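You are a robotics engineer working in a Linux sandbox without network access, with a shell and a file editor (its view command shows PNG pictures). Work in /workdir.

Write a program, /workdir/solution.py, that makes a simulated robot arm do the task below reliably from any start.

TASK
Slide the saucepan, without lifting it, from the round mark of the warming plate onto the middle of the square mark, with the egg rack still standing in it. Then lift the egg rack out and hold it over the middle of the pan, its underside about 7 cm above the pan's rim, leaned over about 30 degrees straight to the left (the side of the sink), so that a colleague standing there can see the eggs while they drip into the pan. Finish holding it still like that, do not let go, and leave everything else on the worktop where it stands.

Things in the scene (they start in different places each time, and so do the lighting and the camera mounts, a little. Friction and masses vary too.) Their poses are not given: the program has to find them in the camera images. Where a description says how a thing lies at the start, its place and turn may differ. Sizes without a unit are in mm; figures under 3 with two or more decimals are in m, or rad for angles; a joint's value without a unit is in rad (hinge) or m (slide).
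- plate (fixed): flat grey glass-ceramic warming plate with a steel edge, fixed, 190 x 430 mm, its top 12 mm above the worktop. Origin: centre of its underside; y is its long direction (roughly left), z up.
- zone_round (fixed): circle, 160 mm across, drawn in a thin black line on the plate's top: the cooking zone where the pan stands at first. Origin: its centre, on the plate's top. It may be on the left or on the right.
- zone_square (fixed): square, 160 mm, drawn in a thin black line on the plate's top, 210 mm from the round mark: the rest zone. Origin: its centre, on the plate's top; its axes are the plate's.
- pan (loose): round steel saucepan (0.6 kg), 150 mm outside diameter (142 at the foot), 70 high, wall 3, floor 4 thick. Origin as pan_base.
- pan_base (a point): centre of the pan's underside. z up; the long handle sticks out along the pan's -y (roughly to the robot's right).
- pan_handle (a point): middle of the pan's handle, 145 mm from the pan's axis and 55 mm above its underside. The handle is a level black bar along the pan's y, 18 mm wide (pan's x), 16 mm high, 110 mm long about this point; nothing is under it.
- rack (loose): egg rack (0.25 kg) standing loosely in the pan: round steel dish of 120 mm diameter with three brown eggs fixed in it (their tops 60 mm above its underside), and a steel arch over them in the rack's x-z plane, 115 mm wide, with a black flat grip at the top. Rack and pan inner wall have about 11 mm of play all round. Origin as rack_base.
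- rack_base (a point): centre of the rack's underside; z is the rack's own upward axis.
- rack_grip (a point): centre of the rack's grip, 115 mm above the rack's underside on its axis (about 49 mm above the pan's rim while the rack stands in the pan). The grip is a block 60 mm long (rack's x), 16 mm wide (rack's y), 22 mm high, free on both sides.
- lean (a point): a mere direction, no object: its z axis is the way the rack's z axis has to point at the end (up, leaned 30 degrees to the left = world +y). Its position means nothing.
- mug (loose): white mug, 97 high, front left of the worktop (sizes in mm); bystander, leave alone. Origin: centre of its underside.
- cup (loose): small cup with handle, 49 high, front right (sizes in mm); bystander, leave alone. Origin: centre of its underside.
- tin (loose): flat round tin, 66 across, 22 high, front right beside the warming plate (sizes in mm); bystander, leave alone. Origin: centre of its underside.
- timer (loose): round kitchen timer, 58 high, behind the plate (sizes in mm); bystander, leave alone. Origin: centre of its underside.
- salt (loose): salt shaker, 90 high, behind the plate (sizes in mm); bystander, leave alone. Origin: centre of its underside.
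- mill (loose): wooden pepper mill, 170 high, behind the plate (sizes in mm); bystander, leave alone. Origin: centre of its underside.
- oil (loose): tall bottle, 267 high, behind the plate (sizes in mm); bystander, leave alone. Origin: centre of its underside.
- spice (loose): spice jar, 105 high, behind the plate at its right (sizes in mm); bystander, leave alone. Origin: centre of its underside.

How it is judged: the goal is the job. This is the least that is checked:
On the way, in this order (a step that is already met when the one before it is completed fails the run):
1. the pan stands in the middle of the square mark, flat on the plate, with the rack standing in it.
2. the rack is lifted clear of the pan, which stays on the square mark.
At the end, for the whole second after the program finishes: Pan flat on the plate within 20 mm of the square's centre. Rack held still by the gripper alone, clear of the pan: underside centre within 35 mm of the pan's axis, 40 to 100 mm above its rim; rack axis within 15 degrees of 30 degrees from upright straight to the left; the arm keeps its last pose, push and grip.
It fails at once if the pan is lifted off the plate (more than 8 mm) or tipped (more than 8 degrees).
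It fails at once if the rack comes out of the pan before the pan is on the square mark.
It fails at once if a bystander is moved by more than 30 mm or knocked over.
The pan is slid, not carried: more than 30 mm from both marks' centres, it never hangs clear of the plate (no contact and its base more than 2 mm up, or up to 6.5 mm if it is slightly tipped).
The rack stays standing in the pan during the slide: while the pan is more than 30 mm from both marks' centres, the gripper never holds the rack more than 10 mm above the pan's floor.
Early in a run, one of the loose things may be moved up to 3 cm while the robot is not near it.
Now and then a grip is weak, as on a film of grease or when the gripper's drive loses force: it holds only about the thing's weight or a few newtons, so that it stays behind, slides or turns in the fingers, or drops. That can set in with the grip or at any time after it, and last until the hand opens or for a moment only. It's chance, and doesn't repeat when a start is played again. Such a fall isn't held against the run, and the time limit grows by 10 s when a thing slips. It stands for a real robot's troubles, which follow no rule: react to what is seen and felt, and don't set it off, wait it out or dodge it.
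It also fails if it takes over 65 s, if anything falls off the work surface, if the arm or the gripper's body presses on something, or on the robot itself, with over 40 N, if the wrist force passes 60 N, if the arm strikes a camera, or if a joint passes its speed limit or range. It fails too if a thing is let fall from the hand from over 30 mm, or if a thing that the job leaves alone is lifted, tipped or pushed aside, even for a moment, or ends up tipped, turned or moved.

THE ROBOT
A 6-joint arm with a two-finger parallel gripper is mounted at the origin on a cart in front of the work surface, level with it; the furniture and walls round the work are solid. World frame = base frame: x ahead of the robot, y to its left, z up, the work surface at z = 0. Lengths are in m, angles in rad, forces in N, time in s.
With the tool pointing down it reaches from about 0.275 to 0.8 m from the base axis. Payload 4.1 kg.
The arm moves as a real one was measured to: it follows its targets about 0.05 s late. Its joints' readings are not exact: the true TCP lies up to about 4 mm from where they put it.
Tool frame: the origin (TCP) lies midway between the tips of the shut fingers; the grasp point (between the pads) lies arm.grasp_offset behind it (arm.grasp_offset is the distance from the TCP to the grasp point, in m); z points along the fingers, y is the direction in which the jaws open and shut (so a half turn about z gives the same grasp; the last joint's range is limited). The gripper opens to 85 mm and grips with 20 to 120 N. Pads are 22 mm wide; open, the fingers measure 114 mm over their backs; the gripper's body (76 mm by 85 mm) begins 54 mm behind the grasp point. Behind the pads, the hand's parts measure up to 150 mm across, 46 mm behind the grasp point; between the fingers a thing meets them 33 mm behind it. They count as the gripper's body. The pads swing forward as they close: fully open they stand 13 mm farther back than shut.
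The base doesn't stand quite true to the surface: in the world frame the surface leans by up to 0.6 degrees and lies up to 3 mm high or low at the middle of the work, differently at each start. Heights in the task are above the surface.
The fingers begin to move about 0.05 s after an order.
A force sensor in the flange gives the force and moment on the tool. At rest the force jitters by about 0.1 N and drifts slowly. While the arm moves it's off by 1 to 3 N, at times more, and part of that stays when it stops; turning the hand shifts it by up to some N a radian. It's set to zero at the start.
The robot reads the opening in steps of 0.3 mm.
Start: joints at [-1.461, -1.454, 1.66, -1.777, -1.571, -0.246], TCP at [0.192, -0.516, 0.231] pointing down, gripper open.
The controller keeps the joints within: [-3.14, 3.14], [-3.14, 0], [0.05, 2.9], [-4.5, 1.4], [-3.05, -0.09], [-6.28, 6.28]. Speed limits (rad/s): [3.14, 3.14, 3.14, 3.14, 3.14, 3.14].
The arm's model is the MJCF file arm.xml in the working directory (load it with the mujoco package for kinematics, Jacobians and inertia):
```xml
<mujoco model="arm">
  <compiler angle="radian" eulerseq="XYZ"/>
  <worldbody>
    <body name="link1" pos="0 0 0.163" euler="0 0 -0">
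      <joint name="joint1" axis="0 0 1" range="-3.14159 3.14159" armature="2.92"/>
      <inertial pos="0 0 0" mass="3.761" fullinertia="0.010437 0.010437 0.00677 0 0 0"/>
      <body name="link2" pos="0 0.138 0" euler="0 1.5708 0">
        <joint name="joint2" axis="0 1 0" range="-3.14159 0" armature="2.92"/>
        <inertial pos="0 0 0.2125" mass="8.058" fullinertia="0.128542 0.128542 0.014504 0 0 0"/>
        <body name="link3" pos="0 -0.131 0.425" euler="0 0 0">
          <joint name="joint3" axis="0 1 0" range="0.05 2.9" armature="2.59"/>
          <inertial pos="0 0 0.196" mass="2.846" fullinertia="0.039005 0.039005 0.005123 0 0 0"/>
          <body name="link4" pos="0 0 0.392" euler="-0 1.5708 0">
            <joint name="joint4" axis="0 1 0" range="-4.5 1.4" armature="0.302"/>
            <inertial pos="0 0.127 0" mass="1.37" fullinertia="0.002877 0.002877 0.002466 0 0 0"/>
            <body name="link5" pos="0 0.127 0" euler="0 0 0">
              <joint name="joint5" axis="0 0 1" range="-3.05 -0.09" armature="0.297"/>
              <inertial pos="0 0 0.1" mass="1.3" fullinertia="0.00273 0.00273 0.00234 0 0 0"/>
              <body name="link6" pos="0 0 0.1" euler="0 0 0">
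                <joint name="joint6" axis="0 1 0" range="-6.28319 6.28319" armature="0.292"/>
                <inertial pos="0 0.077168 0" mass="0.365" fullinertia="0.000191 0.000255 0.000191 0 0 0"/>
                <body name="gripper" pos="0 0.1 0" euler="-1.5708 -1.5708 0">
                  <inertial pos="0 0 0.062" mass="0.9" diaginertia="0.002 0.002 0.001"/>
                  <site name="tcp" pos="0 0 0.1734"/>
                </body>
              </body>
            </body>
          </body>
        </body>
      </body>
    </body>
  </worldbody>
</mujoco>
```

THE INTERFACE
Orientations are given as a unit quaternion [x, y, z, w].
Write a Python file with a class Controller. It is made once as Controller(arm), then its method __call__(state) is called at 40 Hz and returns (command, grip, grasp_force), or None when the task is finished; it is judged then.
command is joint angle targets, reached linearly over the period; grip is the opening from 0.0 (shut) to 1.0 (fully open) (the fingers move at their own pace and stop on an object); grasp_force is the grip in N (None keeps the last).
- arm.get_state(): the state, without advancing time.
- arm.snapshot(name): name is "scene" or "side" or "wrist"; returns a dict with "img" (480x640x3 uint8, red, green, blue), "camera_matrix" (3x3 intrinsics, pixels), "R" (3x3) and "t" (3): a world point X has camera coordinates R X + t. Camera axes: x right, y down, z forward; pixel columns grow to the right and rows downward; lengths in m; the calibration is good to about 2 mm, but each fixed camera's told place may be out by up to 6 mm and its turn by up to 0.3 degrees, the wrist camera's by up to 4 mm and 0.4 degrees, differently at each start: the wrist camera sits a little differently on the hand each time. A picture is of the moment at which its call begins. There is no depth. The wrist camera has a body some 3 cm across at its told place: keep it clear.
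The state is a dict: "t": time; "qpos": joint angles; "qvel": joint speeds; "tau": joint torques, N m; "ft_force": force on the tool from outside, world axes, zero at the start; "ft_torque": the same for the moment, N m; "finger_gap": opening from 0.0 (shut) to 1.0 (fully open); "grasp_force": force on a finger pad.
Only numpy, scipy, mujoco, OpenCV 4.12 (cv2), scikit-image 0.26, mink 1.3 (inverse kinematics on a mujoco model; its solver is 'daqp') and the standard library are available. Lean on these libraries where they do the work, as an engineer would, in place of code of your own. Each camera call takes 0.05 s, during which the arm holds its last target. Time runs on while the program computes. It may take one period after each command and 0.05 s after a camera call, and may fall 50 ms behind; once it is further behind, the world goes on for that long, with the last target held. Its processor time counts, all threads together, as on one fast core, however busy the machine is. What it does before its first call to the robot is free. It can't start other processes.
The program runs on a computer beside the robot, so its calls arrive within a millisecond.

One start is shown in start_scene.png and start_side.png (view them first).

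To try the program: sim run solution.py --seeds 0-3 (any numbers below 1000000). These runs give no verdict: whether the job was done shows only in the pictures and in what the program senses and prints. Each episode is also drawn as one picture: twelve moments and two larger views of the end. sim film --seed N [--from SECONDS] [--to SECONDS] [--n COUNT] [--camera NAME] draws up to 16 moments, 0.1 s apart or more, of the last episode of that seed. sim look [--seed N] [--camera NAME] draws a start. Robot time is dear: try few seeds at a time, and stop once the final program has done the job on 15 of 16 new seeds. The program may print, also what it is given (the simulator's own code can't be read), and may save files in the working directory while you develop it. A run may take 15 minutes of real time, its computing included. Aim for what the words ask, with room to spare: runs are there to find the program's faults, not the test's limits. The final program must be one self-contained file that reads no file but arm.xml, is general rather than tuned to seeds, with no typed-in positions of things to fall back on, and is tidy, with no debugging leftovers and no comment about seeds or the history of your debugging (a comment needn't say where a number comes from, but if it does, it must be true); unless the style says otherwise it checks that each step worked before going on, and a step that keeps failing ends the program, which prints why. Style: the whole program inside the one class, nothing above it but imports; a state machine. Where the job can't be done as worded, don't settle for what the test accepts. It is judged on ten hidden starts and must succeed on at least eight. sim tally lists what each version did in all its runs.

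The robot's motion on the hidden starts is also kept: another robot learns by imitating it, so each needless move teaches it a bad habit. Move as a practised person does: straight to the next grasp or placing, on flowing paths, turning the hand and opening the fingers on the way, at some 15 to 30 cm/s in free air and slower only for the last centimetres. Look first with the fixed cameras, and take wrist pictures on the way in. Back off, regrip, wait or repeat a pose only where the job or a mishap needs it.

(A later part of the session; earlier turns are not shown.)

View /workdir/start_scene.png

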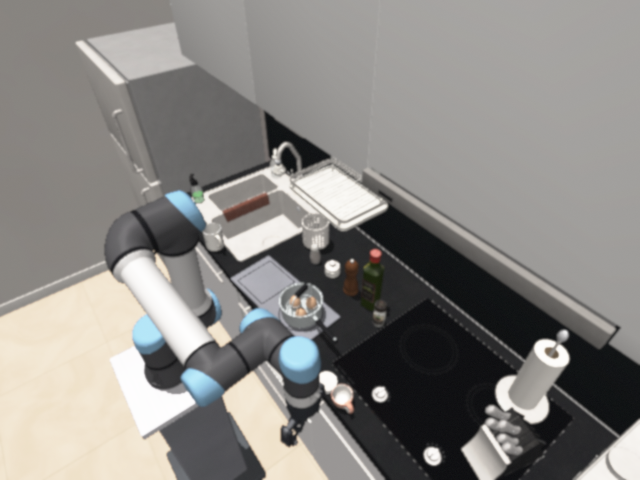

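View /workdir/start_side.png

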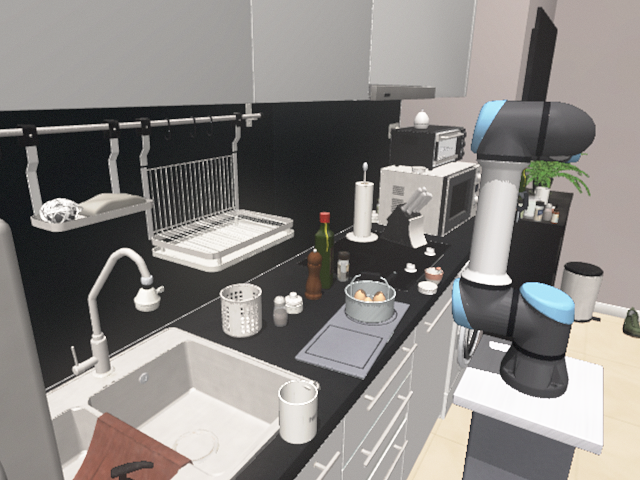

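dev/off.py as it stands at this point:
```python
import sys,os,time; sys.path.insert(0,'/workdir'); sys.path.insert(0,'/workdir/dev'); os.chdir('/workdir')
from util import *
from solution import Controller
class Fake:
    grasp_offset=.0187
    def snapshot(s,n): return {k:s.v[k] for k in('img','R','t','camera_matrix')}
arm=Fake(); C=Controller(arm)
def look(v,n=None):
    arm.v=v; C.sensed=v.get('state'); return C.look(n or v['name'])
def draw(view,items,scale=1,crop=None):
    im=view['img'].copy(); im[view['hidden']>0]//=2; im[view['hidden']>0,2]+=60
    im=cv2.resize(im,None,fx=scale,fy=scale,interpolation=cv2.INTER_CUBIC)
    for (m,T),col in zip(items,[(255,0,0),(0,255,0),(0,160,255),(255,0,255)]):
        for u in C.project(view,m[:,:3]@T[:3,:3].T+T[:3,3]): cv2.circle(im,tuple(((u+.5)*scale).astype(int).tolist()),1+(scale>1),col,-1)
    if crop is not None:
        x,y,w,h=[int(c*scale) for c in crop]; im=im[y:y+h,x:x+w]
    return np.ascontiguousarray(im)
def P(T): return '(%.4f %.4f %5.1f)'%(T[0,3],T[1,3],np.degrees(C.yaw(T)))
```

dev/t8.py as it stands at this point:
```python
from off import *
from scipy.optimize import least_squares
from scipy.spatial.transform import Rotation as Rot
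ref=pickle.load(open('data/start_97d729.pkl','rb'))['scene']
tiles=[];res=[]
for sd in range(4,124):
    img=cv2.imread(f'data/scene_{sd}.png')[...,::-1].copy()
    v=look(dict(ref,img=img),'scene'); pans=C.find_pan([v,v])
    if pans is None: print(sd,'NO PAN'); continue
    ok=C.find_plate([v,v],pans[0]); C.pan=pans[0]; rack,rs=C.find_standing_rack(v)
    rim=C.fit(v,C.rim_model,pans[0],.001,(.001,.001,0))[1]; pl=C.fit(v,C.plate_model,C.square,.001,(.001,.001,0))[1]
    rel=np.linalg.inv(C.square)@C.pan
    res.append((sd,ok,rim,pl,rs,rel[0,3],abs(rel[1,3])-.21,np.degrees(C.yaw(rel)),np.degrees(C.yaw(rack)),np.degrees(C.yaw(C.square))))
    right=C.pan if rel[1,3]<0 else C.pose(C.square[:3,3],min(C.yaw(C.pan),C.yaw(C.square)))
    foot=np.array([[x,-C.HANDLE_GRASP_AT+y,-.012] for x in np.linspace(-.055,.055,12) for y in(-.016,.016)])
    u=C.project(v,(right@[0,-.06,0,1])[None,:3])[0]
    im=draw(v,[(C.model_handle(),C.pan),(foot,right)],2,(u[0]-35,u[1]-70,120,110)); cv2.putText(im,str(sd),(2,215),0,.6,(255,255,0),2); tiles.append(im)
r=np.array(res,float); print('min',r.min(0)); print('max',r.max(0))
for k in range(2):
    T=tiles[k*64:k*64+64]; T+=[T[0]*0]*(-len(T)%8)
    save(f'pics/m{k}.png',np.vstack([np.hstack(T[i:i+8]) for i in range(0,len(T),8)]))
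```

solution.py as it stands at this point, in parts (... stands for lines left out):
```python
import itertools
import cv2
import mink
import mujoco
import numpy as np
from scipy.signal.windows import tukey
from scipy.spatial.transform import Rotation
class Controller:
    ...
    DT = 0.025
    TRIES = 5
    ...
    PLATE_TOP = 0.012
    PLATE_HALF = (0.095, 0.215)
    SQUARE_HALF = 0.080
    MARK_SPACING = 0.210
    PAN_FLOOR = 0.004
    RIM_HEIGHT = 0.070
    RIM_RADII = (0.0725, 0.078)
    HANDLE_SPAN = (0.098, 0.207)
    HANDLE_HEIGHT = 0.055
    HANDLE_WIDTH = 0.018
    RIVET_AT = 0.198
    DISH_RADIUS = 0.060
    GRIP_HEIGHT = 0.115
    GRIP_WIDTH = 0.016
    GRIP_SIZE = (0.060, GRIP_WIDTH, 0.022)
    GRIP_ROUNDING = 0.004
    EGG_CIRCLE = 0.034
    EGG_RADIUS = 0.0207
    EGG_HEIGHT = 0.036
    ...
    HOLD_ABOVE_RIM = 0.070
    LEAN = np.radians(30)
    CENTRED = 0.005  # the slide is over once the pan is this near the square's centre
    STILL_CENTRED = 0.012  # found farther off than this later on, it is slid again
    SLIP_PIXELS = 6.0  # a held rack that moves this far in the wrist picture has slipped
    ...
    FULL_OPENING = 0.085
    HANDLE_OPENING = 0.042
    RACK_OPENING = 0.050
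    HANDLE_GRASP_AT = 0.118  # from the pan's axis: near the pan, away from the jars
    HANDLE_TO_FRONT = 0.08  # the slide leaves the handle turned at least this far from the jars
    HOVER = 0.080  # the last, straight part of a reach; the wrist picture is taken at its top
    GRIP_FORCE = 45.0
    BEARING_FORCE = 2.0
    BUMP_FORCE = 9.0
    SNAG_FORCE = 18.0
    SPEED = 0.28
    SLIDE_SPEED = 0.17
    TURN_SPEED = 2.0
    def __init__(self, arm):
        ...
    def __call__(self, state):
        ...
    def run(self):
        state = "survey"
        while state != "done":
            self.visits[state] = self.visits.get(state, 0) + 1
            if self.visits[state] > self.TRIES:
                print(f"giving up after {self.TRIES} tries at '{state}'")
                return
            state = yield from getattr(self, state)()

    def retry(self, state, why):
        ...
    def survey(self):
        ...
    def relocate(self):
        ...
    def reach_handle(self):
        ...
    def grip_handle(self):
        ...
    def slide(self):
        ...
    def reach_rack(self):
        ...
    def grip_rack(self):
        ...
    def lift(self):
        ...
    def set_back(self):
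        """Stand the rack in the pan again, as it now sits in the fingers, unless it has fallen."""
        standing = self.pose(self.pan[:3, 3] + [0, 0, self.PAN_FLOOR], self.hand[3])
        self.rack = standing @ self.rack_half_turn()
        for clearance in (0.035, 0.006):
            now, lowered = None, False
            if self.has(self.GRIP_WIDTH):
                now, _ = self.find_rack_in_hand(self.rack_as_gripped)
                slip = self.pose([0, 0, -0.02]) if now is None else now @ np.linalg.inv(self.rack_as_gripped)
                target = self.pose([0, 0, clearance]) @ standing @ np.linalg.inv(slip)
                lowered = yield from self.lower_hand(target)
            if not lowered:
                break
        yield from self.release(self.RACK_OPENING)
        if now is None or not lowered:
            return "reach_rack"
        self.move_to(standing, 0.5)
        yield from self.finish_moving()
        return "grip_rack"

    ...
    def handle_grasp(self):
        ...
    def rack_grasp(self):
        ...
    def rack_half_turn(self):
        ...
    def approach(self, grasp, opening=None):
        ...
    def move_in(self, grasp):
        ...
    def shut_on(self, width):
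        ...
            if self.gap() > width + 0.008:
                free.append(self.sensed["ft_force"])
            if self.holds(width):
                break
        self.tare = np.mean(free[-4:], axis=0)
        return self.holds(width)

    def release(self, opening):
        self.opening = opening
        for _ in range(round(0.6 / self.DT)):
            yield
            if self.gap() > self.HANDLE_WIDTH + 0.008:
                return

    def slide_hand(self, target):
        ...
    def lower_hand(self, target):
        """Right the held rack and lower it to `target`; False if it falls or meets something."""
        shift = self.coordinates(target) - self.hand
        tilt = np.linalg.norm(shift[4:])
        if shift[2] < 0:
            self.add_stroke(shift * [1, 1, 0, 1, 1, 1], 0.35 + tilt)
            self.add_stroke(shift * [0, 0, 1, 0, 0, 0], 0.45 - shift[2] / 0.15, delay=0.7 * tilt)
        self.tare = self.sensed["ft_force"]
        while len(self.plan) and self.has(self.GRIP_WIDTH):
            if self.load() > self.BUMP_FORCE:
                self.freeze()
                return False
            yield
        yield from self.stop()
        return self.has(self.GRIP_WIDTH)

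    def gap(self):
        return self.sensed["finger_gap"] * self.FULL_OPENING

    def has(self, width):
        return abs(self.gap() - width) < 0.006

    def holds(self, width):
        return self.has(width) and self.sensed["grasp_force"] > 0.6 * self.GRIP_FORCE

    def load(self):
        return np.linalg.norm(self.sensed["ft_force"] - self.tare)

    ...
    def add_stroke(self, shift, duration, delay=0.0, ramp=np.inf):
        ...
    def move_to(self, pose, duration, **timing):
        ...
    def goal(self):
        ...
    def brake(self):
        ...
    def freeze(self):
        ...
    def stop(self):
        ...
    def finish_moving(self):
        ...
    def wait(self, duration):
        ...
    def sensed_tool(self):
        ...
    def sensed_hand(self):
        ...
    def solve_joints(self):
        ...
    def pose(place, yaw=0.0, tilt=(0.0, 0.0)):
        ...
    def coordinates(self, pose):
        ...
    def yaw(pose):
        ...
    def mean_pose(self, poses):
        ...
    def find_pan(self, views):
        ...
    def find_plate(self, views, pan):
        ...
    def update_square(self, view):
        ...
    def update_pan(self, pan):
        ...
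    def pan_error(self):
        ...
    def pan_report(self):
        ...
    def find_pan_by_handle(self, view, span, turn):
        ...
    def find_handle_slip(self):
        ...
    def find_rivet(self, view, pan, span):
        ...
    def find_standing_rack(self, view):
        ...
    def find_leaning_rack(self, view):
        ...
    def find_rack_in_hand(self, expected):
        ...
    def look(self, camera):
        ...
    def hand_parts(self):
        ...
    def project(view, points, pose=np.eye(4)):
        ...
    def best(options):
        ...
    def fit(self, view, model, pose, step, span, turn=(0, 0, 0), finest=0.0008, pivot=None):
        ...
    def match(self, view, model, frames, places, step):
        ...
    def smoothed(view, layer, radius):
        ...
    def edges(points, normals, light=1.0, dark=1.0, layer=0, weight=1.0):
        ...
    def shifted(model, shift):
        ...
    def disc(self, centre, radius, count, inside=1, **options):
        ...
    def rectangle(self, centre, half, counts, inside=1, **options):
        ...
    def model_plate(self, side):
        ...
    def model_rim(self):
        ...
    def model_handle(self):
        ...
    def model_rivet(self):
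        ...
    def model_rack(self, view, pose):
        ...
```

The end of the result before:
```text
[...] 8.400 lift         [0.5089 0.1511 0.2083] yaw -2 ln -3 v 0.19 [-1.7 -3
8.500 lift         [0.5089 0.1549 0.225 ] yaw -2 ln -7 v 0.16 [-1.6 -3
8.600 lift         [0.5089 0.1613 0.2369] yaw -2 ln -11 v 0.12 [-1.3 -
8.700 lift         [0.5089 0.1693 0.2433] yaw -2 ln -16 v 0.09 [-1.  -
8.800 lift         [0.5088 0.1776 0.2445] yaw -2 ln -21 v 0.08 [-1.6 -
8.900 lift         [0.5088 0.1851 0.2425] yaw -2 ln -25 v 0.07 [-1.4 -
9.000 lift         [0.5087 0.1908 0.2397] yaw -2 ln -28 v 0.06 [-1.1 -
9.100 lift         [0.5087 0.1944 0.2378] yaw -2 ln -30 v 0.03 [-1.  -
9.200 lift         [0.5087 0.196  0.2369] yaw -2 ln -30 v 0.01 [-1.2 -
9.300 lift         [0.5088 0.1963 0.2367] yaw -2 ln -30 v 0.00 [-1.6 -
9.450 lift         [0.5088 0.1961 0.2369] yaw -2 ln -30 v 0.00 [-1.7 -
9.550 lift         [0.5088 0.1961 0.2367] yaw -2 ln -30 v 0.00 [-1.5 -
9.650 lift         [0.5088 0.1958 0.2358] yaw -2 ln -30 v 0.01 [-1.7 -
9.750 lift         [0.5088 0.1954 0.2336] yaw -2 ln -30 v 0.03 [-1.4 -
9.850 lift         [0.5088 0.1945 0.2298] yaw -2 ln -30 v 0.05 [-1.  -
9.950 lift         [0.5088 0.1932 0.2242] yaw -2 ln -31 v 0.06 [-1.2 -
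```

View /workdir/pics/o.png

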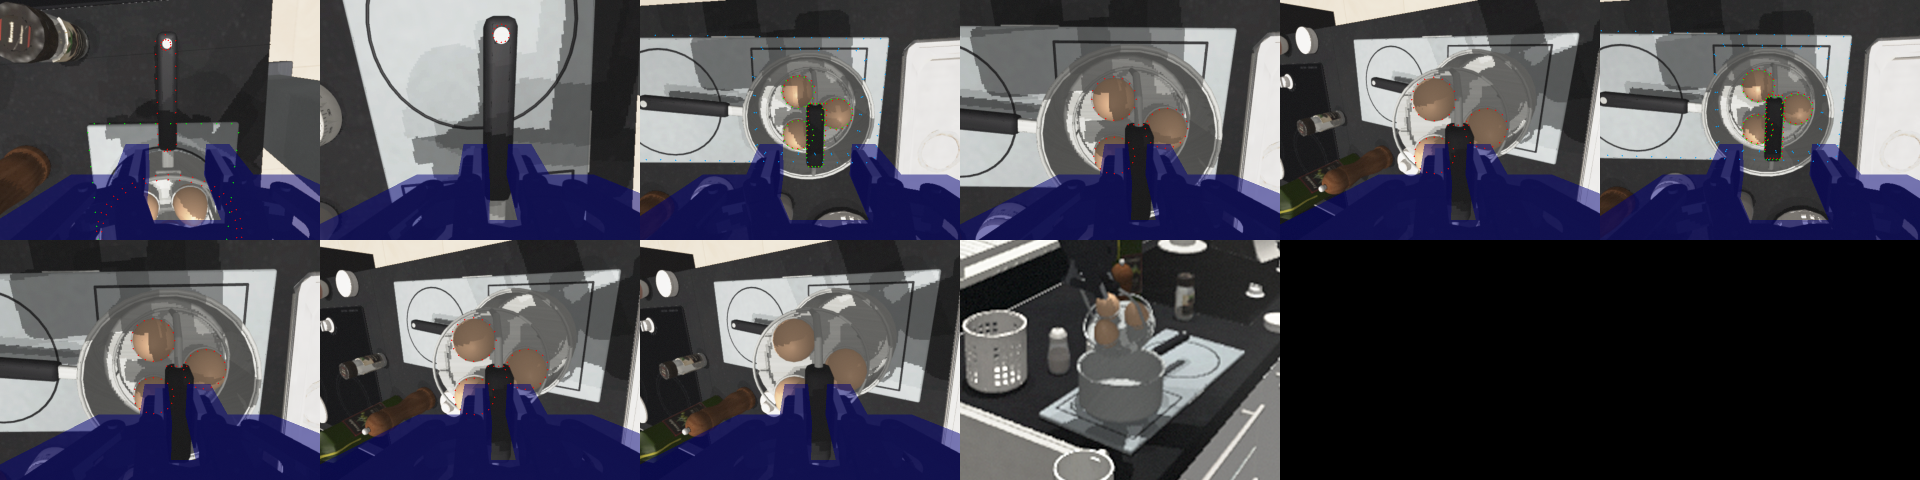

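```bash
cd /workdir; python - <<'E'
s=open('solution.py').read()
def rep(a,b,cnt=1):
    global s
    assert s.count(a)==cnt,(a,s.count(a))
    s=s.replace(a,b)
rep("            if self.has(self.GRIP_WIDTH):\n                now, _","            if not self.shut_empty():\n                now, _")
rep("while len(self.plan) and self.has(self.GRIP_WIDTH):","while len(self.plan) and not self.shut_empty():")
rep("        return self.has(self.GRIP_WIDTH)\n","        return not self.shut_empty()\n")
rep("    def holds(self","    def shut_empty(self):\n        return self.gap() < self.GRIP_WIDTH - 0.006\n\n    def holds(self")
rep("            state = yield from getattr(self, state)()\n","            state = yield from getattr(self, state)()\n        print(f\"done: the rack is held firm and {self.pan_report()}\")\n")
open('solution.py','w').write(s)
E
for s in $(seq 28 87); do p=$(sim look --seed $s --camera side | awk '{print $2}'); mv $p data/side_$s.png; done
cat > dev/t11.py <<'E'
from off import *
D=pickle.load(open('data/start_97d729.pkl','rb')); ref=D['side']; res=[]
for sd in range(28,88):
    v=look(dict(ref,img=cv2.imread(f'data/side_{sd}.png')[...,::-1].copy()),'side'); pans=C.find_pan([v,v])
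    if pans is None: print(sd,'NO PAN'); continue
    ok=C.find_plate([v,v],pans[0]); rel=np.linalg.inv(C.square)@pans[0]
    rim=C.fit(v,C.rim_model,pans[0],.001,(.001,.001,0))[1]; pl=C.fit(v,C.plate_model,C.square,.001,(.001,.001,0))[1]
    rl,s=C.fit(v,C.rim_model,C.square,.004,(.06,.26,0))
    res.append((sd,ok,rim,pl,rel[0,3],abs(rel[1,3])-.21,np.linalg.norm((rl-pans[0])[:2,3])))
r=np.array(res,float); print(len(r),'min',r.min(0)); print('max',r.max(0)); print(r[np.argsort(r[:,2])[:4]])
E
OMP_NUM_THREADS=1 python dev/t11.py; awk 'length>110' solution.py | wc -l; cat solution.py
```

```text
60 min [28.      1.      0.1404  0.2514 -0.0095 -0.0387  0.0001]
max [87.      1.      0.4401  0.4591  0.0131  0.0434  0.0087]
[[42.      1.      0.1404  0.3346  0.0047 -0.0001  0.0002]
 [45.      1.      0.1408  0.4213  0.0052 -0.0088  0.0003]
 [79.      1.      0.1515  0.341   0.0003 -0.0161  0.0002]
 [74.      1.      0.1549  0.3882  0.0088 -0.0042  0.0039]]
1
import itertools

import cv2
import mink
import mujoco
import numpy as np
from scipy.signal.windows import tukey
from scipy.spatial.transform import Rotation


class Controller:
    """Slides the saucepan onto the square mark, then holds its egg rack leaned over it.

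    A state machine: each state is a generator that yields once per control period and
    returns the name of the next state.

        survey -> reach_handle -> grip_handle -> slide
               -> reach_rack -> grip_rack -> lift -> done

    A slipped handle is gripped again (through relocate if it has left the fingers). A slipped
    rack goes through set_back to reach_rack. A state entered too often ends the program.

    Things are found by fitting edge models to the pictures; their poses are 4x4 matrices.
    The hand's frame is where the rack's frame is when the hand holds the rack. Motion is
    planned in that frame's coordinates (x, y, z, yaw, tilt about x, tilt about y).
    """

    DT = 0.025
    TRIES = 5

    # The things (m); heights are in each thing's own frame.
    PLATE_TOP = 0.012
    PLATE_HALF = (0.095, 0.215)
    SQUARE_HALF = 0.080
    MARK_SPACING = 0.210
    PAN_FLOOR = 0.004
    RIM_HEIGHT = 0.070
    RIM_RADII = (0.0725, 0.078)
    HANDLE_SPAN = (0.098, 0.207)
    HANDLE_HEIGHT = 0.055
    HANDLE_WIDTH = 0.018
    RIVET_AT = 0.198
    DISH_RADIUS = 0.060
    GRIP_HEIGHT = 0.115
    GRIP_WIDTH = 0.016
    GRIP_SIZE = (0.060, GRIP_WIDTH, 0.022)
    GRIP_ROUNDING = 0.004
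    EGG_CIRCLE = 0.034
    EGG_RADIUS = 0.0207
    EGG_HEIGHT = 0.036

    # The job (m, rad).
    HOLD_ABOVE_RIM = 0.070
    LEAN = np.radians(30)
    CENTRED = 0.005  # the slide is over once the pan is this near the square's centre
    STILL_CENTRED = 0.012  # found farther off than this later on, it is slid again
    SLIP_PIXELS = 6.0  # a held rack that moves this far in the wrist picture has slipped

    # The hand (m, rad, N, m/s, rad/s).
    FULL_OPENING = 0.085
    HANDLE_OPENING = 0.042
    RACK_OPENING = 0.050
    HANDLE_GRASP_AT = 0.118  # from the pan's axis: near the pan, away from the jars
    HANDLE_TO_FRONT = 0.08  # the slide leaves the handle turned at least this far from the jars
    HOVER = 0.080  # the last, straight part of a reach; the wrist picture is taken at its top
    GRIP_FORCE = 45.0
    BEARING_FORCE = 2.0
    BUMP_FORCE = 9.0
    SNAG_FORCE = 18.0
    SPEED = 0.28
    SLIDE_SPEED = 0.17
    TURN_SPEED = 2.0

    def __init__(self, arm):
        cv2.setNumThreads(1)
        self.arm = arm
        self.kinematics = mink.Configuration(mujoco.MjModel.from_xml_path("arm.xml"))
        self.tcp_task = mink.FrameTask("tcp", "site", position_cost=1.0, orientation_cost=1.0)
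        self.tool_in_hand = (self.pose([0, 0, self.GRIP_HEIGHT - arm.grasp_offset])
                             @ np.diag([-1.0, 1.0, -1.0, 1.0]))
        self.rim_model = self.model_rim()
        self.rivet_model = self.model_rivet()
        self.pan_model = np.vstack([self.rim_model, self.model_handle(), self.rivet_model])
        self.plate_model = None

        self.sensed = self.joints = self.hand = self.tare = None
        self.plan = np.zeros((0, 6))
        self.opening = self.FULL_OPENING
        self.square = self.square_from_side = self.pan = self.rack = self.rack_as_gripped = None
        self.visits = {}
        self.machine = self.run()

    def __call__(self, state):
        self.sensed = state
        if self.hand is None:
            self.joints = state["qpos"]
            self.hand = self.coordinates(self.sensed_hand())
        try:
            next(self.machine)
        except StopIteration:
            return None
        if len(self.plan):
            self.hand, self.plan = self.hand + self.plan[0], self.plan[1:]
        self.joints = self.solve_joints()
        return self.joints, self.opening / self.FULL_OPENING, self.GRIP_FORCE

    # ------------------------------------------------------------------ states

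    def run(self):
        state = "survey"
        while state != "done":
            self.visits[state] = self.visits.get(state, 0) + 1
            if self.visits[state] > self.TRIES:
                print(f"giving up after {self.TRIES} tries at '{state}'")
                return
            state = yield from getattr(self, state)()
        print(f"done: the rack is held firm and {self.pan_report()}")

    def retry(self, state, why):
        """Come to rest, say what went wrong and name the state that deals with it."""
        print(f"{self.sensed['t']:.1f} s: {why}")
        yield from self.stop()
        return state

    def survey(self):
        """Find the pan, the rack and the square mark with the fixed cameras."""
        scene, side = self.look("scene"), self.look("side")
        pans = self.find_pan([scene, side])
        if pans is None:
            return (yield from self.retry("survey", "the pan was not found"))
        if not self.find_plate([scene, side], pans[0]):
            return (yield from self.retry("survey", "the square mark was not found"))
        self.pan = pans[0]
        self.rack, _ = self.find_standing_rack(scene)
        self.update_pan(self.mean_pose(pans))
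        return "reach_handle"

    def relocate(self):
        """Find the pan with the side camera, which the arm does not block.

        Its place is taken relative to the square as that camera saw it, so the camera's error cancels.
        """
        seen, score = self.fit(self.look("side"), self.rim_model, self.square_from_side,
                               0.004, (0.06, self.MARK_SPACING + 0.05, 0))
        if score < 0.1:
            return (yield from self.retry("relocate", "the pan was not found on the plate"))
        self.update_pan(self.pose((seen - self.square_from_side + self.square)[:3, 3], self.yaw(self.pan)))
        return "reach_rack" if self.pan_error() < self.CENTRED else "reach_handle"

    def reach_handle(self):
        """Reach round the pan's handle, steered by a wrist picture taken on the way in."""
        self.opening = self.HANDLE_OPENING
        yield from self.approach(self.handle_grasp())
        view = self.look("wrist")
        pan = self.find_pan_by_handle(view, 0.044, 0.15)
        if pan is None:
            yield from self.stop()
            pan = self.find_pan_by_handle(view, 0.06, 0.7)
        if pan is None:
            return (yield from self.retry("relocate", "the handle is not where it was expected"))
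        self.update_pan(pan)
        self.update_square(view)
        if self.pan_error() < self.CENTRED:
            return (yield from self.retry("reach_rack", "the pan stands on the square after all"))
        if not (yield from self.move_in(self.handle_grasp())):
            return (yield from self.retry("reach_handle", "the hand met something at the handle"))
        return "grip_handle"

    def grip_handle(self):
        if (yield from self.shut_on(self.HANDLE_WIDTH)):
            return "slide"
        state = "grip_handle" if self.has(self.HANDLE_WIDTH) else "relocate"
        yield from self.release(self.HANDLE_OPENING)
        return (yield from self.retry(state, "no firm grip on the handle"))

    def slide(self):
        """Slide the pan onto the square, bearing lightly on the plate, and see that it followed."""
        pan_in_hand = np.linalg.inv(self.handle_grasp()) @ self.pan
        yaw = min(self.yaw(self.pan), self.yaw(self.square) - self.HANDLE_TO_FRONT)
        start = self.hand.copy()
        yield from self.slide_hand(self.pose(self.square[:3, 3], yaw) @ np.linalg.inv(pan_in_hand))
        self.update_pan(self.sensed_hand() @ pan_in_hand)
        slip = self.find_handle_slip() if self.has(self.HANDLE_WIDTH) else None
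        yield from self.release(self.HANDLE_OPENING)
        if slip is None:
            # The pads may have slid up against the pan: come off it before rising.
            back = (start - self.hand) * [1, 1, 0, 0, 0, 0]
            self.add_stroke(back * 0.006 / max(np.linalg.norm(back), 0.006), 0.25)
            yield from self.finish_moving()
            return (yield from self.retry("relocate", "the handle is not seen in the fingers"))
        self.update_pan(self.pan @ self.pose([0, slip, 0]))
        if self.pan_error() < self.CENTRED:
            return "reach_rack"
        self.move_to(self.handle_grasp(), 0.3 + abs(slip) / 0.12)
        yield from self.finish_moving()
        return (yield from self.retry("grip_handle", f"the handle slipped; {self.pan_report()}"))

    def reach_rack(self):
        """Reach round the rack's grip, steered by a wrist picture that also checks the pan."""
        self.opening = self.HANDLE_OPENING
        yield from self.approach(self.rack_grasp(), self.RACK_OPENING)
        view = self.look("wrist")
        pan, score = self.fit(view, self.pan_model, self.pan, 0.004, (0.024, 0.024, 0), (0, 0, 0.1))
        if score < 0.15:
            return (yield from self.retry("relocate", "the pan is not where it was left"))
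        self.pan = pan
        rack, score = self.find_standing_rack(view)
        if score < 0.5:
            yield from self.stop()
            rack, score = self.best([(rack, score + 0.05), self.find_leaning_rack(view)])
        if score < 0.35:
            return (yield from self.retry("reach_rack", "the rack was not found in the pan"))
        self.rack = rack
        if self.update_square(view) and self.pan_error() > self.STILL_CENTRED:
            return (yield from self.retry("reach_handle", self.pan_report()))
        if not (yield from self.move_in(self.rack_grasp())):
            return (yield from self.retry("reach_rack", "the hand met something at the rack"))
        return "grip_rack"

    def grip_rack(self):
        """Grip the rack and note how it sits in the hand."""
        if (yield from self.shut_on(self.GRIP_WIDTH)):
            self.rack_as_gripped, _ = self.find_rack_in_hand(self.rack_half_turn())
            if self.rack_as_gripped is not None:
                return "lift"
            state, why = "reach_rack", "the rack does not sit right in the hand"
        else:
            state, why = "grip_rack" if self.has(self.GRIP_WIDTH) else "reach_rack", "no firm grip on the rack"
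        yield from self.release(self.RACK_OPENING)
        return (yield from self.retry(state, why))

    def lift(self):
        """Raise the rack, lean it about the centre of its underside, and see that it sits firm."""
        place = self.pan[:3, 3] + [0, 0, self.RIM_HEIGHT + self.HOLD_ABOVE_RIM]
        shift = np.r_[place, self.hand[3], -self.LEAN, 0] - self.hand
        self.add_stroke(shift * [0, 0, 1, 0, 0, 0], 1.3)
        self.add_stroke(shift * [1, 1, 0, 0, 0, 0], 0.8, delay=0.2)
        self.add_stroke(shift * [0, 0, 0, 1, 1, 1], 1.15, delay=0.55)
        while len(self.plan) and self.holds(self.GRIP_WIDTH):
            yield
        arrived = not len(self.plan)
        yield from self.stop()
        if self.holds(self.GRIP_WIDTH):
            _, pixels = self.find_rack_in_hand(self.rack_as_gripped)
            yield
            if pixels < self.SLIP_PIXELS and self.holds(self.GRIP_WIDTH):
                return "done" if arrived else (yield from self.retry("lift", "the grip eased for a moment"))
        print(f"{self.sensed['t']:.1f} s: the rack slipped")
        return "set_back"

    def set_back(self):
        """Stand the rack in the pan again, as it now sits in the fingers, unless it has fallen."""
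        standing = self.pose(self.pan[:3, 3] + [0, 0, self.PAN_FLOOR], self.hand[3])
        self.rack = standing @ self.rack_half_turn()
        for clearance in (0.035, 0.006):
            now, lowered = None, False
            if not self.shut_empty():
                now, _ = self.find_rack_in_hand(self.rack_as_gripped)
                slip = self.pose([0, 0, -0.02]) if now is None else now @ np.linalg.inv(self.rack_as_gripped)
                target = self.pose([0, 0, clearance]) @ standing @ np.linalg.inv(slip)
                lowered = yield from self.lower_hand(target)
            if not lowered:
                break
        yield from self.release(self.RACK_OPENING)
        if now is None or not lowered:
            return "reach_rack"
        self.move_to(standing, 0.5)
        yield from self.finish_moving()
        return "grip_rack"

    # ------------------------------------------------------------------ grasping

    def handle_grasp(self):
        """The hand's pose on the handle, with the camera over the handle's free end."""
        height = self.HANDLE_HEIGHT + 0.003 - self.GRIP_HEIGHT
        return self.pan @ self.pose([0, -self.HANDLE_GRASP_AT, height], np.pi / 2)

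    def rack_grasp(self):
        """The hand's pose on the rack's grip, with the camera on the robot's side."""
        return self.rack @ self.rack_half_turn()

    def rack_half_turn(self):
        return self.pose([0, 0, 0], 0.0 if self.rack[0, 0] > 0 else np.pi)

    def approach(self, grasp, opening=None):
        """Plan an arc over to a grasp and down onto it; follow it to where the descent begins."""
        above = grasp @ self.pose([0, 0, self.HOVER])
        shift = self.coordinates(above) - self.hand
        rise, across = shift * [0, 0, 1, 0, 0, 0], shift * [1, 1, 0, 1, 1, 1]
        duration = 0.5 + max(np.linalg.norm(shift[:2]) / self.SPEED, abs(shift[3]) / self.TURN_SPEED,
                             np.linalg.norm(shift[4:]))
        if shift[2] > 0:
            self.add_stroke(rise, 0.4 + shift[2] / 0.25, ramp=0.4)
            self.add_stroke(across, duration, delay=0.3, ramp=0.5)
        else:
            self.add_stroke(across, duration, ramp=0.5)
            self.add_stroke(rise, min(duration, 1.4), delay=max(duration - 1.4, 0))
        arrival = len(self.plan) * self.DT
        self.move_to(grasp, 0.95, delay=arrival - 0.3, ramp=0.3)
        yield from self.wait(arrival / 2)
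        self.opening = opening or self.opening
        yield from self.wait(arrival / 2 - 0.1)

    def move_in(self, grasp):
        """Steer the descent onto a corrected grasp; False if the hand meets something."""
        shift = self.coordinates(grasp) - self.goal()
        if len(self.plan) and np.linalg.norm(shift[:3]) < 0.016 and abs(shift[3]) < 0.2:
            self.add_stroke(shift, 0.45)
        else:
            self.brake()
            shift = self.coordinates(grasp @ self.pose([0, 0, 0.7 * self.HOVER])) - self.goal()
            duration = 0.4 + max(np.linalg.norm(shift[:3]) / 0.12, np.linalg.norm(shift[3:]))
            self.add_stroke(shift, duration)
            self.move_to(grasp, 0.8, delay=duration - 0.3)
        self.tare = self.sensed["ft_force"]
        while len(self.plan) * self.DT > 0.1:
< truncated lines 324-479 >
...ores = np.zeros(x.size)
            scores[near_eggs] = self.match(view, self.rim_model, [np.eye(3)], places[near_eggs], 0.004)[0]
            total += cv2.dilate(scores.reshape(x.shape), np.ones((7, 7), np.uint8))
        rough = self.pose(places[total.ravel() == total.max()].mean(axis=0))
        rims = [self.fit(view, self.rim_model, rough, 0.004, (0.024, 0.024, 0)) for view in views]
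        if min(score for _, score in rims) < 0.08:
            return None
        turned, _ = self.best(self.fit(views[0], self.pan_model, self.pose(rims[0][0][:3, 3], yaw),
                                       0.004, (0.008, 0.008, 0), (0, 0, 0.05))
                              for yaw in np.linspace(-0.6, 0.6, 13))
        return [self.pose(rim[:3, 3], self.yaw(turned)) for rim, _ in rims]

    def find_plate(self, views, pan):
        """Find the plate under the pan, with its square to the left or right; True if found."""
        options = []
        for side in (1, -1):
            model = self.model_plate(side)
            about_round_mark = self.shifted(model, [0, side * self.MARK_SPACING, 0])
            mark, score = self.fit(views[0], about_round_mark, self.pose(pan[:3, 3]),
                                   0.008, (0.048, 0.048, 0), (0, 0, 0.3))
            options.append((model, mark @ self.pose([0, side * self.MARK_SPACING, 0]), score))
        self.plate_model, rough, _ = self.best(options)
        fits = [self.fit(view, self.plate_model, rough, 0.004, (0.028, 0.028, 0), (0, 0, 0.02))
                for view in views]
        self.square = self.mean_pose([square for square, _ in fits])
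        self.square_from_side = fits[1][0]
        return min(score for _, score in fits) > 0.2

    def update_square(self, view):
        """Measure the square again in a wrist picture, so that it shares the pan's camera error."""
        square, score = self.fit(view, self.plate_model, self.square, 0.003, (0.018, 0.018, 0))
        if score > 0.06:
            self.square = square
        return score > 0.06

    def update_pan(self, pan):
        self.rack = pan @ np.linalg.inv(self.pan) @ self.rack
        self.pan = pan

    def pan_error(self):
        return np.linalg.norm((self.pan - self.square)[:2, 3])

    def pan_report(self):
        return f"the pan is {1000 * self.pan_error():.0f} mm from the square's centre"

    def find_pan_by_handle(self, view, span, turn):
        """The pan's pose in a wrist picture, or None unless the last estimate or the rivet bears it out."""
        pan, score = self.fit(view, self.pan_model, self.pan, 0.004, (span, span, 0), (0, 0, turn))
        change = np.linalg.inv(self.pan) @ pan
        if score > 0.08 and np.linalg.norm(change[:3, 3]) < 0.015 and abs(self.yaw(change)) < 0.07:
            return pan
        return pan if score > 0.1 and self.find_rivet(view, pan, (0.002, 0.002, 0)) is not None else None

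    def find_handle_slip(self):
        """How far the gripped handle has slid along itself, going by its rivet, or None."""
        pan = self.find_rivet(self.look("wrist"), self.pan, (0.008, 0.05, 0))
        return None if pan is None else (np.linalg.inv(self.pan) @ pan)[1, 3]

    def find_rivet(self, view, pan, span):
        """The pan's pose that puts the rivet on a spot that is evenly darker all round, or None."""
        pan, score = self.fit(view, self.rivet_model, pan, 0.002, span)
        weakest = min(self.match(view, point[None], [pan[:3, :3]], pan[None, :3, 3], 0.003).item()
                      for point in self.rivet_model)
        return pan if weakest > max(0.1, 0.3 * score) else None

    def find_standing_rack(self, view):
        """The rack standing in the pan, and its score: first at any turn, then in detail."""
        rack = self.pan @ self.pose([0, 0, self.PAN_FLOOR])
        rack, _ = self.fit(view, self.model_rack(view, rack), rack, 0.005, (0.015, 0.015, 0), (0, 0, np.pi),
                           finest=0.005)
        return self.fit(view, self.model_rack(view, rack), rack, 0.003, (0.006, 0.006, 0), (0, 0, 0.15))

    def find_leaning_rack(self, view):
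        """A fallen rack that leans in the pan with one edge on its floor, and its score."""
        options = []
        for tilt, heading in itertools.product((0.2, 0.4, 0.6), np.arange(12) * np.pi / 6):
            place = self.pan[:3, 3] + [0, 0, self.PAN_FLOOR + self.DISH_RADIUS * np.sin(tilt)]
            guess = self.pose(place, self.yaw(self.rack), tilt * np.array([np.cos(heading), np.sin(heading)]))
            options.append(self.fit(view, self.model_rack(view, guess), guess, 0.006, (0.036, 0.036, 0),
                                    (0, 0, 0.5), finest=0.006))
        options.sort(key=lambda option: -option[1])
        return self.best(self.fit(view, self.model_rack(view, guess), guess, 0.004, (0.008, 0.008, 0.012),
                                  (0.12, 0.12, 0.06), finest=0.001) for guess, _ in options[:3])

    def find_rack_in_hand(self, expected):
        """The held rack's pose in the hand's frame (or None), and how many pixels it is from `expected`.

        The rack can slide between the pads and turn about them; the eggs and the end of the grip
        that faces the camera show both.
        """
        view, hand = self.look("wrist"), self.sensed_hand()
        model = self.model_rack(view, hand @ expected)
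        near_end = (model[:, 3:6] @ expected[0, :3] < -0.7) & (model[:, 8] == 0)
        model[near_end, 9] *= 2
        model = model[near_end | (model[:, 8] == 1)]
        rack, score = self.fit(view, model, hand @ expected, 0.003, (0.006, 0.003, 0.03), (0, 0.4, 0),
                               pivot=np.array([0, 0, self.GRIP_HEIGHT]))
        if score < 0.25:
            return None, np.inf
        moved = self.project(view, model[:, :3], rack) - self.project(view, model[:, :3], hand @ expected)
        return np.linalg.inv(hand) @ rack, np.linalg.norm(moved, axis=1).max()

    def look(self, camera):
        """A picture as two layers, log brightness and egg colour, with the hand blanked out."""
        view = self.arm.snapshot(camera)
        view["projection"] = view["camera_matrix"] @ np.c_[view["R"], view["t"]]
        red, green, blue = cv2.split(view["img"].astype(np.float32))
        view["layers"] = [cv2.log(red + green + blue + 60),
                          3 * np.minimum(red - blue, 3 * (red - green)) / (red + blue + 60)]
        view["hidden"] = np.zeros(red.shape, np.uint8)
        if camera == "wrist":
            tool = self.sensed_tool()
            for corners in self.hand_parts():
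                pixels = self.project(view, corners, tool)
                cv2.fillConvexPoly(view["hidden"], cv2.convexHull(pixels.astype(np.int32)), 1)
        return view

    def hand_parts(self):
        """Corners, in the tool frame, of convex pieces that cover the hand."""
        inner = self.gap() / 2 - 0.001
        pad = list(itertools.product((-0.012, 0.012), (inner, inner + 0.016), (-0.003, -0.05)))
        link = [*itertools.product((-0.015, 0.015), (inner + 0.003, inner + 0.036), (-0.048,)),
                *itertools.product((-0.019, 0.019), (0.012, 0.072), (-0.095,))]
        body = list(itertools.product((0.0, 0.031), (-0.05, 0.05), (-0.097, -0.11)))
        return [np.multiply(part, [1, side, 1]) for part in (pad, link, body) for side in (1, -1)]

    @staticmethod
    def project(view, points, pose=np.eye(4)):
        projection = view["projection"] @ pose
        rays = points @ projection[:, :3].T + projection[:, 3]
        return rays[:, :2] / rays[:, 2:]

    @staticmethod
    def best(options):
        return max(options, key=lambda option: option[-1])

    def fit(self, view, model, pose, step, span, turn=(0, 0, 0), finest=0.0008, pivot=None):
        """The best pose of a model near `pose`, and its score.

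        The search covers +-span along and +-turn about the pose's own axes on a grid of
        `step` (m), and then ever finer grids round the best pose.
        """
        if pivot is None:
            pivot = np.average(model[:, :3], axis=0, weights=model[:, 9])
        model = self.shifted(model, -pivot)
        frame, place = pose[:3, :3], pose[:3, :3] @ pivot + pose[:3, 3]
        lever = np.linalg.norm(model[:, :3], axis=1).max()
        limits = np.r_[span, np.multiply(turn, lever)]
        counts = np.ceil(limits / step - 1e-9)
        while True:
            axes = [np.arange(-count, count + 1) * step for count in counts]
            shifts = np.stack(np.meshgrid(*axes[:3]), axis=-1).reshape(-1, 3)
            turns = np.stack(np.meshgrid(*axes[3:]), axis=-1).reshape(-1, 3) / lever
            places = place + shifts @ frame.T
            frames = frame @ Rotation.from_rotvec(turns).as_matrix()
            scores = self.match(view, model, frames, places, step)
            i, j = np.unravel_index(scores.argmax(), scores.shape)
            frame, place = frames[i], places[j]
            if step <= finest:
                return np.block([[frame, (place - frame @ pivot)[:, None]], [0, 0, 0, 1]]), scores[i, j]
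            step, counts = step / 2, (limits > 0) * (3 if np.count_nonzero(limits) <= 3 else 2)

    def match(self, view, model, frames, places, step):
        """Mean contrast (-1 to 1) across a model's edges for each frame and place; hidden ones count 0."""
        lens, offset = view["projection"][:, :3], view["projection"][:, 3]
        origins = (places @ lens.T + offset).T.astype(np.float32)
        pixel = origins[2].mean() / view["camera_matrix"][0, 0]
        reach = max(step, 1.5 * pixel, 0.002)
        weights = (model[:, 9] / model[:, 9].sum()).astype(np.float32)
        scores = np.zeros((len(frames), len(places)), np.float32)
        for layer in np.unique(model[:, 8]).astype(int):
            rows = model[:, 8] == layer
            points, normals, widths = model[rows, :3], model[rows, 3:6], model[rows, 6:8]
            probes = np.vstack([points + normals * np.minimum(reach, widths[:, :1]),
                                points - normals * np.minimum(reach, widths[:, 1:])])
            image = self.smoothed(view, layer, max(1, round(0.3 * reach / pixel)))
            for i, frame in enumerate(frames):
                rays = origins[:, :, None] + (lens @ frame @ probes.T).astype(np.float32)[:, None]
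                values = cv2.remap(image, rays[0] / rays[2], rays[1] / rays[2], cv2.INTER_LINEAR,
                                   borderValue=np.nan)
                contrast = cv2.patchNaNs(values[:, :len(points)] - values[:, len(points):], 0)
                scores[i] += contrast / (np.abs(contrast) + 0.3) @ weights[rows]
        return scores

    @staticmethod
    def smoothed(view, layer, radius):
        if (layer, radius) not in view:
            image = cv2.GaussianBlur(view["layers"][layer], (2 * radius + 1,) * 2, 0.75 * radius)
            image[view["hidden"] > 0] = np.nan
            view[layer, radius] = image
        return view[layer, radius]

    # ------------------------------------------------------------------ edge models
    # A row holds a point on an edge, the direction of its light side, how far in the light and
    # the dark side may be probed, the picture layer and a weight.

    @staticmethod
    def edges(points, normals, light=1.0, dark=1.0, layer=0, weight=1.0):
        count = len(points)
        return np.c_[points, np.broadcast_to(normals, (count, 3)),
                     np.tile([light, dark, layer, weight], (count, 1))]

    @staticmethod
    def shifted(model, shift):
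        return np.c_[model[:, :3] + shift, model[:, 3:]]

    def disc(self, centre, radius, count, inside=1, **options):
        """A level circle, light inside (1) or outside (-1)."""
        angles = np.linspace(0, 2 * np.pi, count, endpoint=False)
        outward = np.c_[np.cos(angles), np.sin(angles), np.zeros(count)]
        return self.edges(centre + radius * outward, -inside * outward, **options)

    def rectangle(self, centre, half, counts, inside=1, **options):
        """A level rectangle, light inside (1) or outside (-1); counts are points per side."""
        sides = []
        for axis, sign in itertools.product((0, 1), (1, -1)):
            outward, along = sign * np.eye(3)[axis], np.eye(3)[1 - axis]
            spread = (2 * np.arange(counts[axis]) + 1) / counts[axis] - 1
            points = centre + half[axis] * outward + np.outer(spread * half[1 - axis], along)
            sides.append(self.edges(points, -inside * outward, **options))
        return np.vstack(sides)

    def model_plate(self, side):
        """The plate's outline and the square's line, about the square's centre."""
        line = 0.0013
        square = [self.rectangle(np.zeros(3), [self.SQUARE_HALF + inside * -line] * 2, (6, 6), inside,
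                                 dark=line) for inside in (1, -1)]
        centre = np.array([0, -side * self.MARK_SPACING / 2, 0])
        return np.vstack([self.rectangle(centre, self.PLATE_HALF, (18, 10)), *square])

    def model_rim(self):
        (inner, outer), centre = self.RIM_RADII, np.array([0, 0, self.RIM_HEIGHT])
        return np.vstack([self.disc(centre, outer, 40, 1, light=(outer - inner) / 2),
                          self.disc(centre, inner, 40, -1, light=(outer - inner) / 2)])

    def model_handle(self):
        """The black bar and the steel stub at its root."""
        (root, end), z = self.HANDLE_SPAN, self.HANDLE_HEIGHT
        half = self.HANDLE_WIDTH / 2
        bar = self.rectangle(np.array([0, -(root + end) / 2, z]), (half, (end - root) / 2), (10, 1),
                             -1, dark=half, weight=0.7)
        stub = self.edges([[x, -root, z + 0.004] for x in (-0.003, 0, 0.003)], [0, 1, 0], weight=2.0)
        return np.vstack([bar, stub])

    def model_rivet(self):
        """The bright spot near the handle's free end."""
        return self.disc(np.array([0, -self.RIVET_AT, self.HANDLE_HEIGHT + 0.009]), 0.0043, 12,
                         light=0.004, dark=0.004, weight=1.5)

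    def model_rack(self, view, pose):
        """The three eggs, one of them on the rack's +y side, and the black grip's outline.

        Seen from above, a face of the grip that is turned to the camera shows its lower edge as
        the outline, any other face its upper edge.
        """
        eye = (np.linalg.inv(pose) @ np.r_[-view["R"].T @ view["t"], 1])[:3]
        half = np.divide(self.GRIP_SIZE, 2)
        grip = self.rectangle(np.array([0, 0, self.GRIP_HEIGHT]), half, (5, 12), -1,
                              dark=half[1], weight=1.5)
        faces_eye = np.einsum("ij,ij->i", eye - grip[:, :3], grip[:, 3:6]) > 0
        grip[:, 2] += np.where(faces_eye, -1, 1) * (half[2] - self.GRIP_ROUNDING)
        eggs = [self.disc(np.r_[self.EGG_CIRCLE * np.cos(a), self.EGG_CIRCLE * np.sin(a), self.EGG_HEIGHT],
                          self.EGG_RADIUS, 16, layer=1) for a in np.radians([90, 210, 330])]
        return np.vstack([grip, *eggs])
```

```bash
cd /workdir; python - <<'E'
s=open('solution.py').read()
def rep(a,b,cnt=1):
    global s
    assert s.count(a)==cnt,(a,s.count(a))
    s=s.replace(a,b)
rep("    HANDLE_OPENING = 0.042\n    RACK_OPENING = 0.050\n","    OPENING = 0.043  # wide enough for both grasps, narrow enough to pass the jars\n")
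rep("        self.opening = self.HANDLE_OPENING\n        yield from self.approach(self.rack_grasp(), self.RACK_OPENING)","        yield from self.approach(self.rack_grasp())")
rep("        self.opening = self.HANDLE_OPENING\n        yield from self.approach(self.handle_grasp())","        yield from self.approach(self.handle_grasp())")
s=s.replace("self.release(self.HANDLE_OPENING)","self.release()").replace("self.release(self.RACK_OPENING)","self.release()")
rep("    def release(self, opening):\n        self.opening = opening\n","    def release(self):\n        \"\"\"Open the fingers and wait until they are clear of what they held.\"\"\"\n        self.opening = self.OPENING\n")
rep("def approach(self, grasp, opening=None):","def approach(self, grasp):")
rep("""        yield from self.wait(arrival / 2)
        self.opening = opening or self.opening
        yield from self.wait(arrival / 2 - 0.1)
""","""        self.opening = self.OPENING
        yield from self.wait(arrival - 0.1)
""")
rep("CENTRED = 0.005 ","CENTRED = 0.007 ")
rep("        if score < 0.5:\n","        if score < 0.45:\n")
rep("rack goes through set_back to reach_rack. A state","rack is set back and gripped again. A state")
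rep("""            state, why = "grip_rack" if self.has(self.GRIP_WIDTH) else "reach_rack", "no firm grip on the rack"
""","""            state = "grip_rack" if self.has(self.GRIP_WIDTH) else "reach_rack"
            why = "no firm grip on the rack"
""")
rep("    def grip_handle(self):\n","    def grip_handle(self):\n        \"\"\"Grip the handle; a weak grip is taken again on the spot.\"\"\"\n")
rep("""                return "done" if arrived else (yield from self.retry("lift", "the grip eased for a moment"))
        print(f"{self.sensed['t']:.1f} s: the rack slipped")
        return "set_back"
""","""                return "done" if arrived else self.report("lift", "the grip eased for a moment")
        return self.report("set_back", "the rack slipped")
""")
rep('''    def retry(self, state, why):
        """Come to rest, say what went wrong and name the state that deals with it."""
        print(f"{self.sensed['t']:.1f} s: {why}")
        yield from self.stop()
        return state
''','''    def report(self, state, why):
        """Say what went wrong and name the state that deals with it."""
        print(f"{self.sensed['t']:.1f} s: {why}")
        return state

    def retry(self, state, why):
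        """Come to rest, then report."""
        yield from self.stop()
        return self.report(state, why)
''')
open('solution.py','w').write(s)
E
grep -n "_OPENING" solution.py; sed -n 318,400p solution.py; sim run solution.py --seeds 1000-1003
```

```text
60:    FULL_OPENING = 0.085
87:        self.opening = self.FULL_OPENING
104:        return self.joints, self.opening / self.FULL_OPENING, self.GRIP_FORCE
374:        return self.sensed["finger_gap"] * self.FULL_OPENING
            if self.load() > self.BUMP_FORCE:
                self.freeze()
                return False
            yield
        return True

    def shut_on(self, width):
        """Shut the fingers; True if they hold something of this width firmly."""
        duration = 0.25 + (self.opening - width) / 0.13
        self.opening = 0.0
        free = [self.sensed["ft_force"]]
        for _ in range(round(duration / self.DT)):
            yield
            if self.gap() > width + 0.008:
                free.append(self.sensed["ft_force"])
            if self.holds(width):
                break
        self.tare = np.mean(free[-4:], axis=0)
        return self.holds(width)

    def release(self):
        """Open the fingers and wait until they are clear of what they held."""
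        self.opening = self.OPENING
        for _ in range(round(0.6 / self.DT)):
            yield
            if self.gap() > self.HANDLE_WIDTH + 0.008:
                return

    def slide_hand(self, target):
        """Move level to `target`, giving way up and down; stop early if the grip gives way."""
        shift = (self.coordinates(target) - self.hand) * [1, 1, 0, 1, 0, 0]
        self.add_stroke(shift, 0.55 + np.linalg.norm(shift[:2]) / self.SLIDE_SPEED, ramp=0.55)
        lowest, highest = self.hand[2] - 0.005, self.hand[2] + 0.005
        while len(self.plan) and self.holds(self.HANDLE_WIDTH) and self.load() < self.SNAG_FORCE:
            excess = self.sensed["ft_force"][2] - self.tare[2] - self.BEARING_FORCE
            self.hand[2] = np.clip(self.hand[2] + 0.0005 * excess * self.DT, lowest, highest)
            yield
        yield from self.stop()

    def lower_hand(self, target):
        """Right the held rack and lower it to `target`; False if it falls or meets something."""
        shift = self.coordinates(target) - self.hand
        tilt = np.linalg.norm(shift[4:])
        if shift[2] < 0:
            self.add_stroke(shift * [1, 1, 0, 1, 1, 1], 0.35 + tilt)
            self.add_stroke(shift * [0, 0, 1, 0, 0, 0], 0.45 - shift[2] / 0.15, delay=0.7 * tilt)
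        self.tare = self.sensed["ft_force"]
        while len(self.plan) and not self.shut_empty():
            if self.load() > self.BUMP_FORCE:
                self.freeze()
                return False
            yield
        yield from self.stop()
        return not self.shut_empty()

    def gap(self):
        return self.sensed["finger_gap"] * self.FULL_OPENING

    def has(self, width):
        return abs(self.gap() - width) < 0.006

    def shut_empty(self):
        return self.gap() < self.GRIP_WIDTH - 0.006

    def holds(self, width):
        return self.has(width) and self.sensed["grasp_force"] > 0.6 * self.GRIP_FORCE

    def load(self):
        return np.linalg.norm(self.sensed["ft_force"] - self.tare)

    # ------------------------------------------------------------------ motion

    def add_stroke(self, shift, duration, delay=0.0, ramp=np.inf):
        """Lay a smooth displacement of the hand over the steps already planned."""
        count, first = round(duration / self.DT), round(delay / self.DT)
        speed = tukey(count + 2, min(1.0, 2 * ramp / duration))[1:-1]
        self.plan = np.pad(self.plan, ((0, max(0, first + count - len(self.plan))), (0, 0)))
        self.plan[first:first + count] += np.outer(speed / speed.sum(), shift)

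    def move_to(self, pose, duration, **timing):
        self.add_stroke(self.coordinates(pose) - self.goal(), duration, **timing)

    def goal(self):
seed 1000: ran (11.42 s, 0.09 s of it while the program computed)
  peaks (forces smoothed over 0.04 s; joint_speed as a share of its limit): {'wrist_N': 5.61, 'joint_speed': 0.71}
  printed:
    done: the rack is held firm and the pan is 4 mm from the square's centre
seed 1001: ran (10.78 s, 0.16 s of it while the program computed)
  peaks (forces smoothed over 0.04 s; joint_speed as a share of its limit): {'wrist_N': 3.97, 'joint_speed': 0.69}
  printed:
    done: the rack is held firm and the pan is 3 mm from the square's centre
seed 1002: ran (11.08 s, 0.08 s of it while the program computed)
  peaks (forces smoothed over 0.04 s; joint_speed as a share of its limit): {'wrist_N': 4.59, 'joint_speed': 0.68}
  printed:
    done: the rack is held firm and the pan is 4 mm from the square's centre
seed 1003: ran (10.93 s, 0.06 s of it while the program computed)
  peaks (forces smoothed over 0.04 s; joint_speed as a share of its limit): {'wrist_N': 3.47, 'joint_speed': 0.69}
  printed:
    done: the rack is held firm and the pan is 2 mm from the square's centre
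seed 1000 drawn, picture: /workdir/pics/film_22_1000.png
seed 1001 drawn, picture: /workdir/pics/film_22_1001.png
seed 1002 drawn, picture: /workdir/pics/film_22_1002.png
seed 1003 drawn, picture: /workdir/pics/film_22_1003.png
4 run
```

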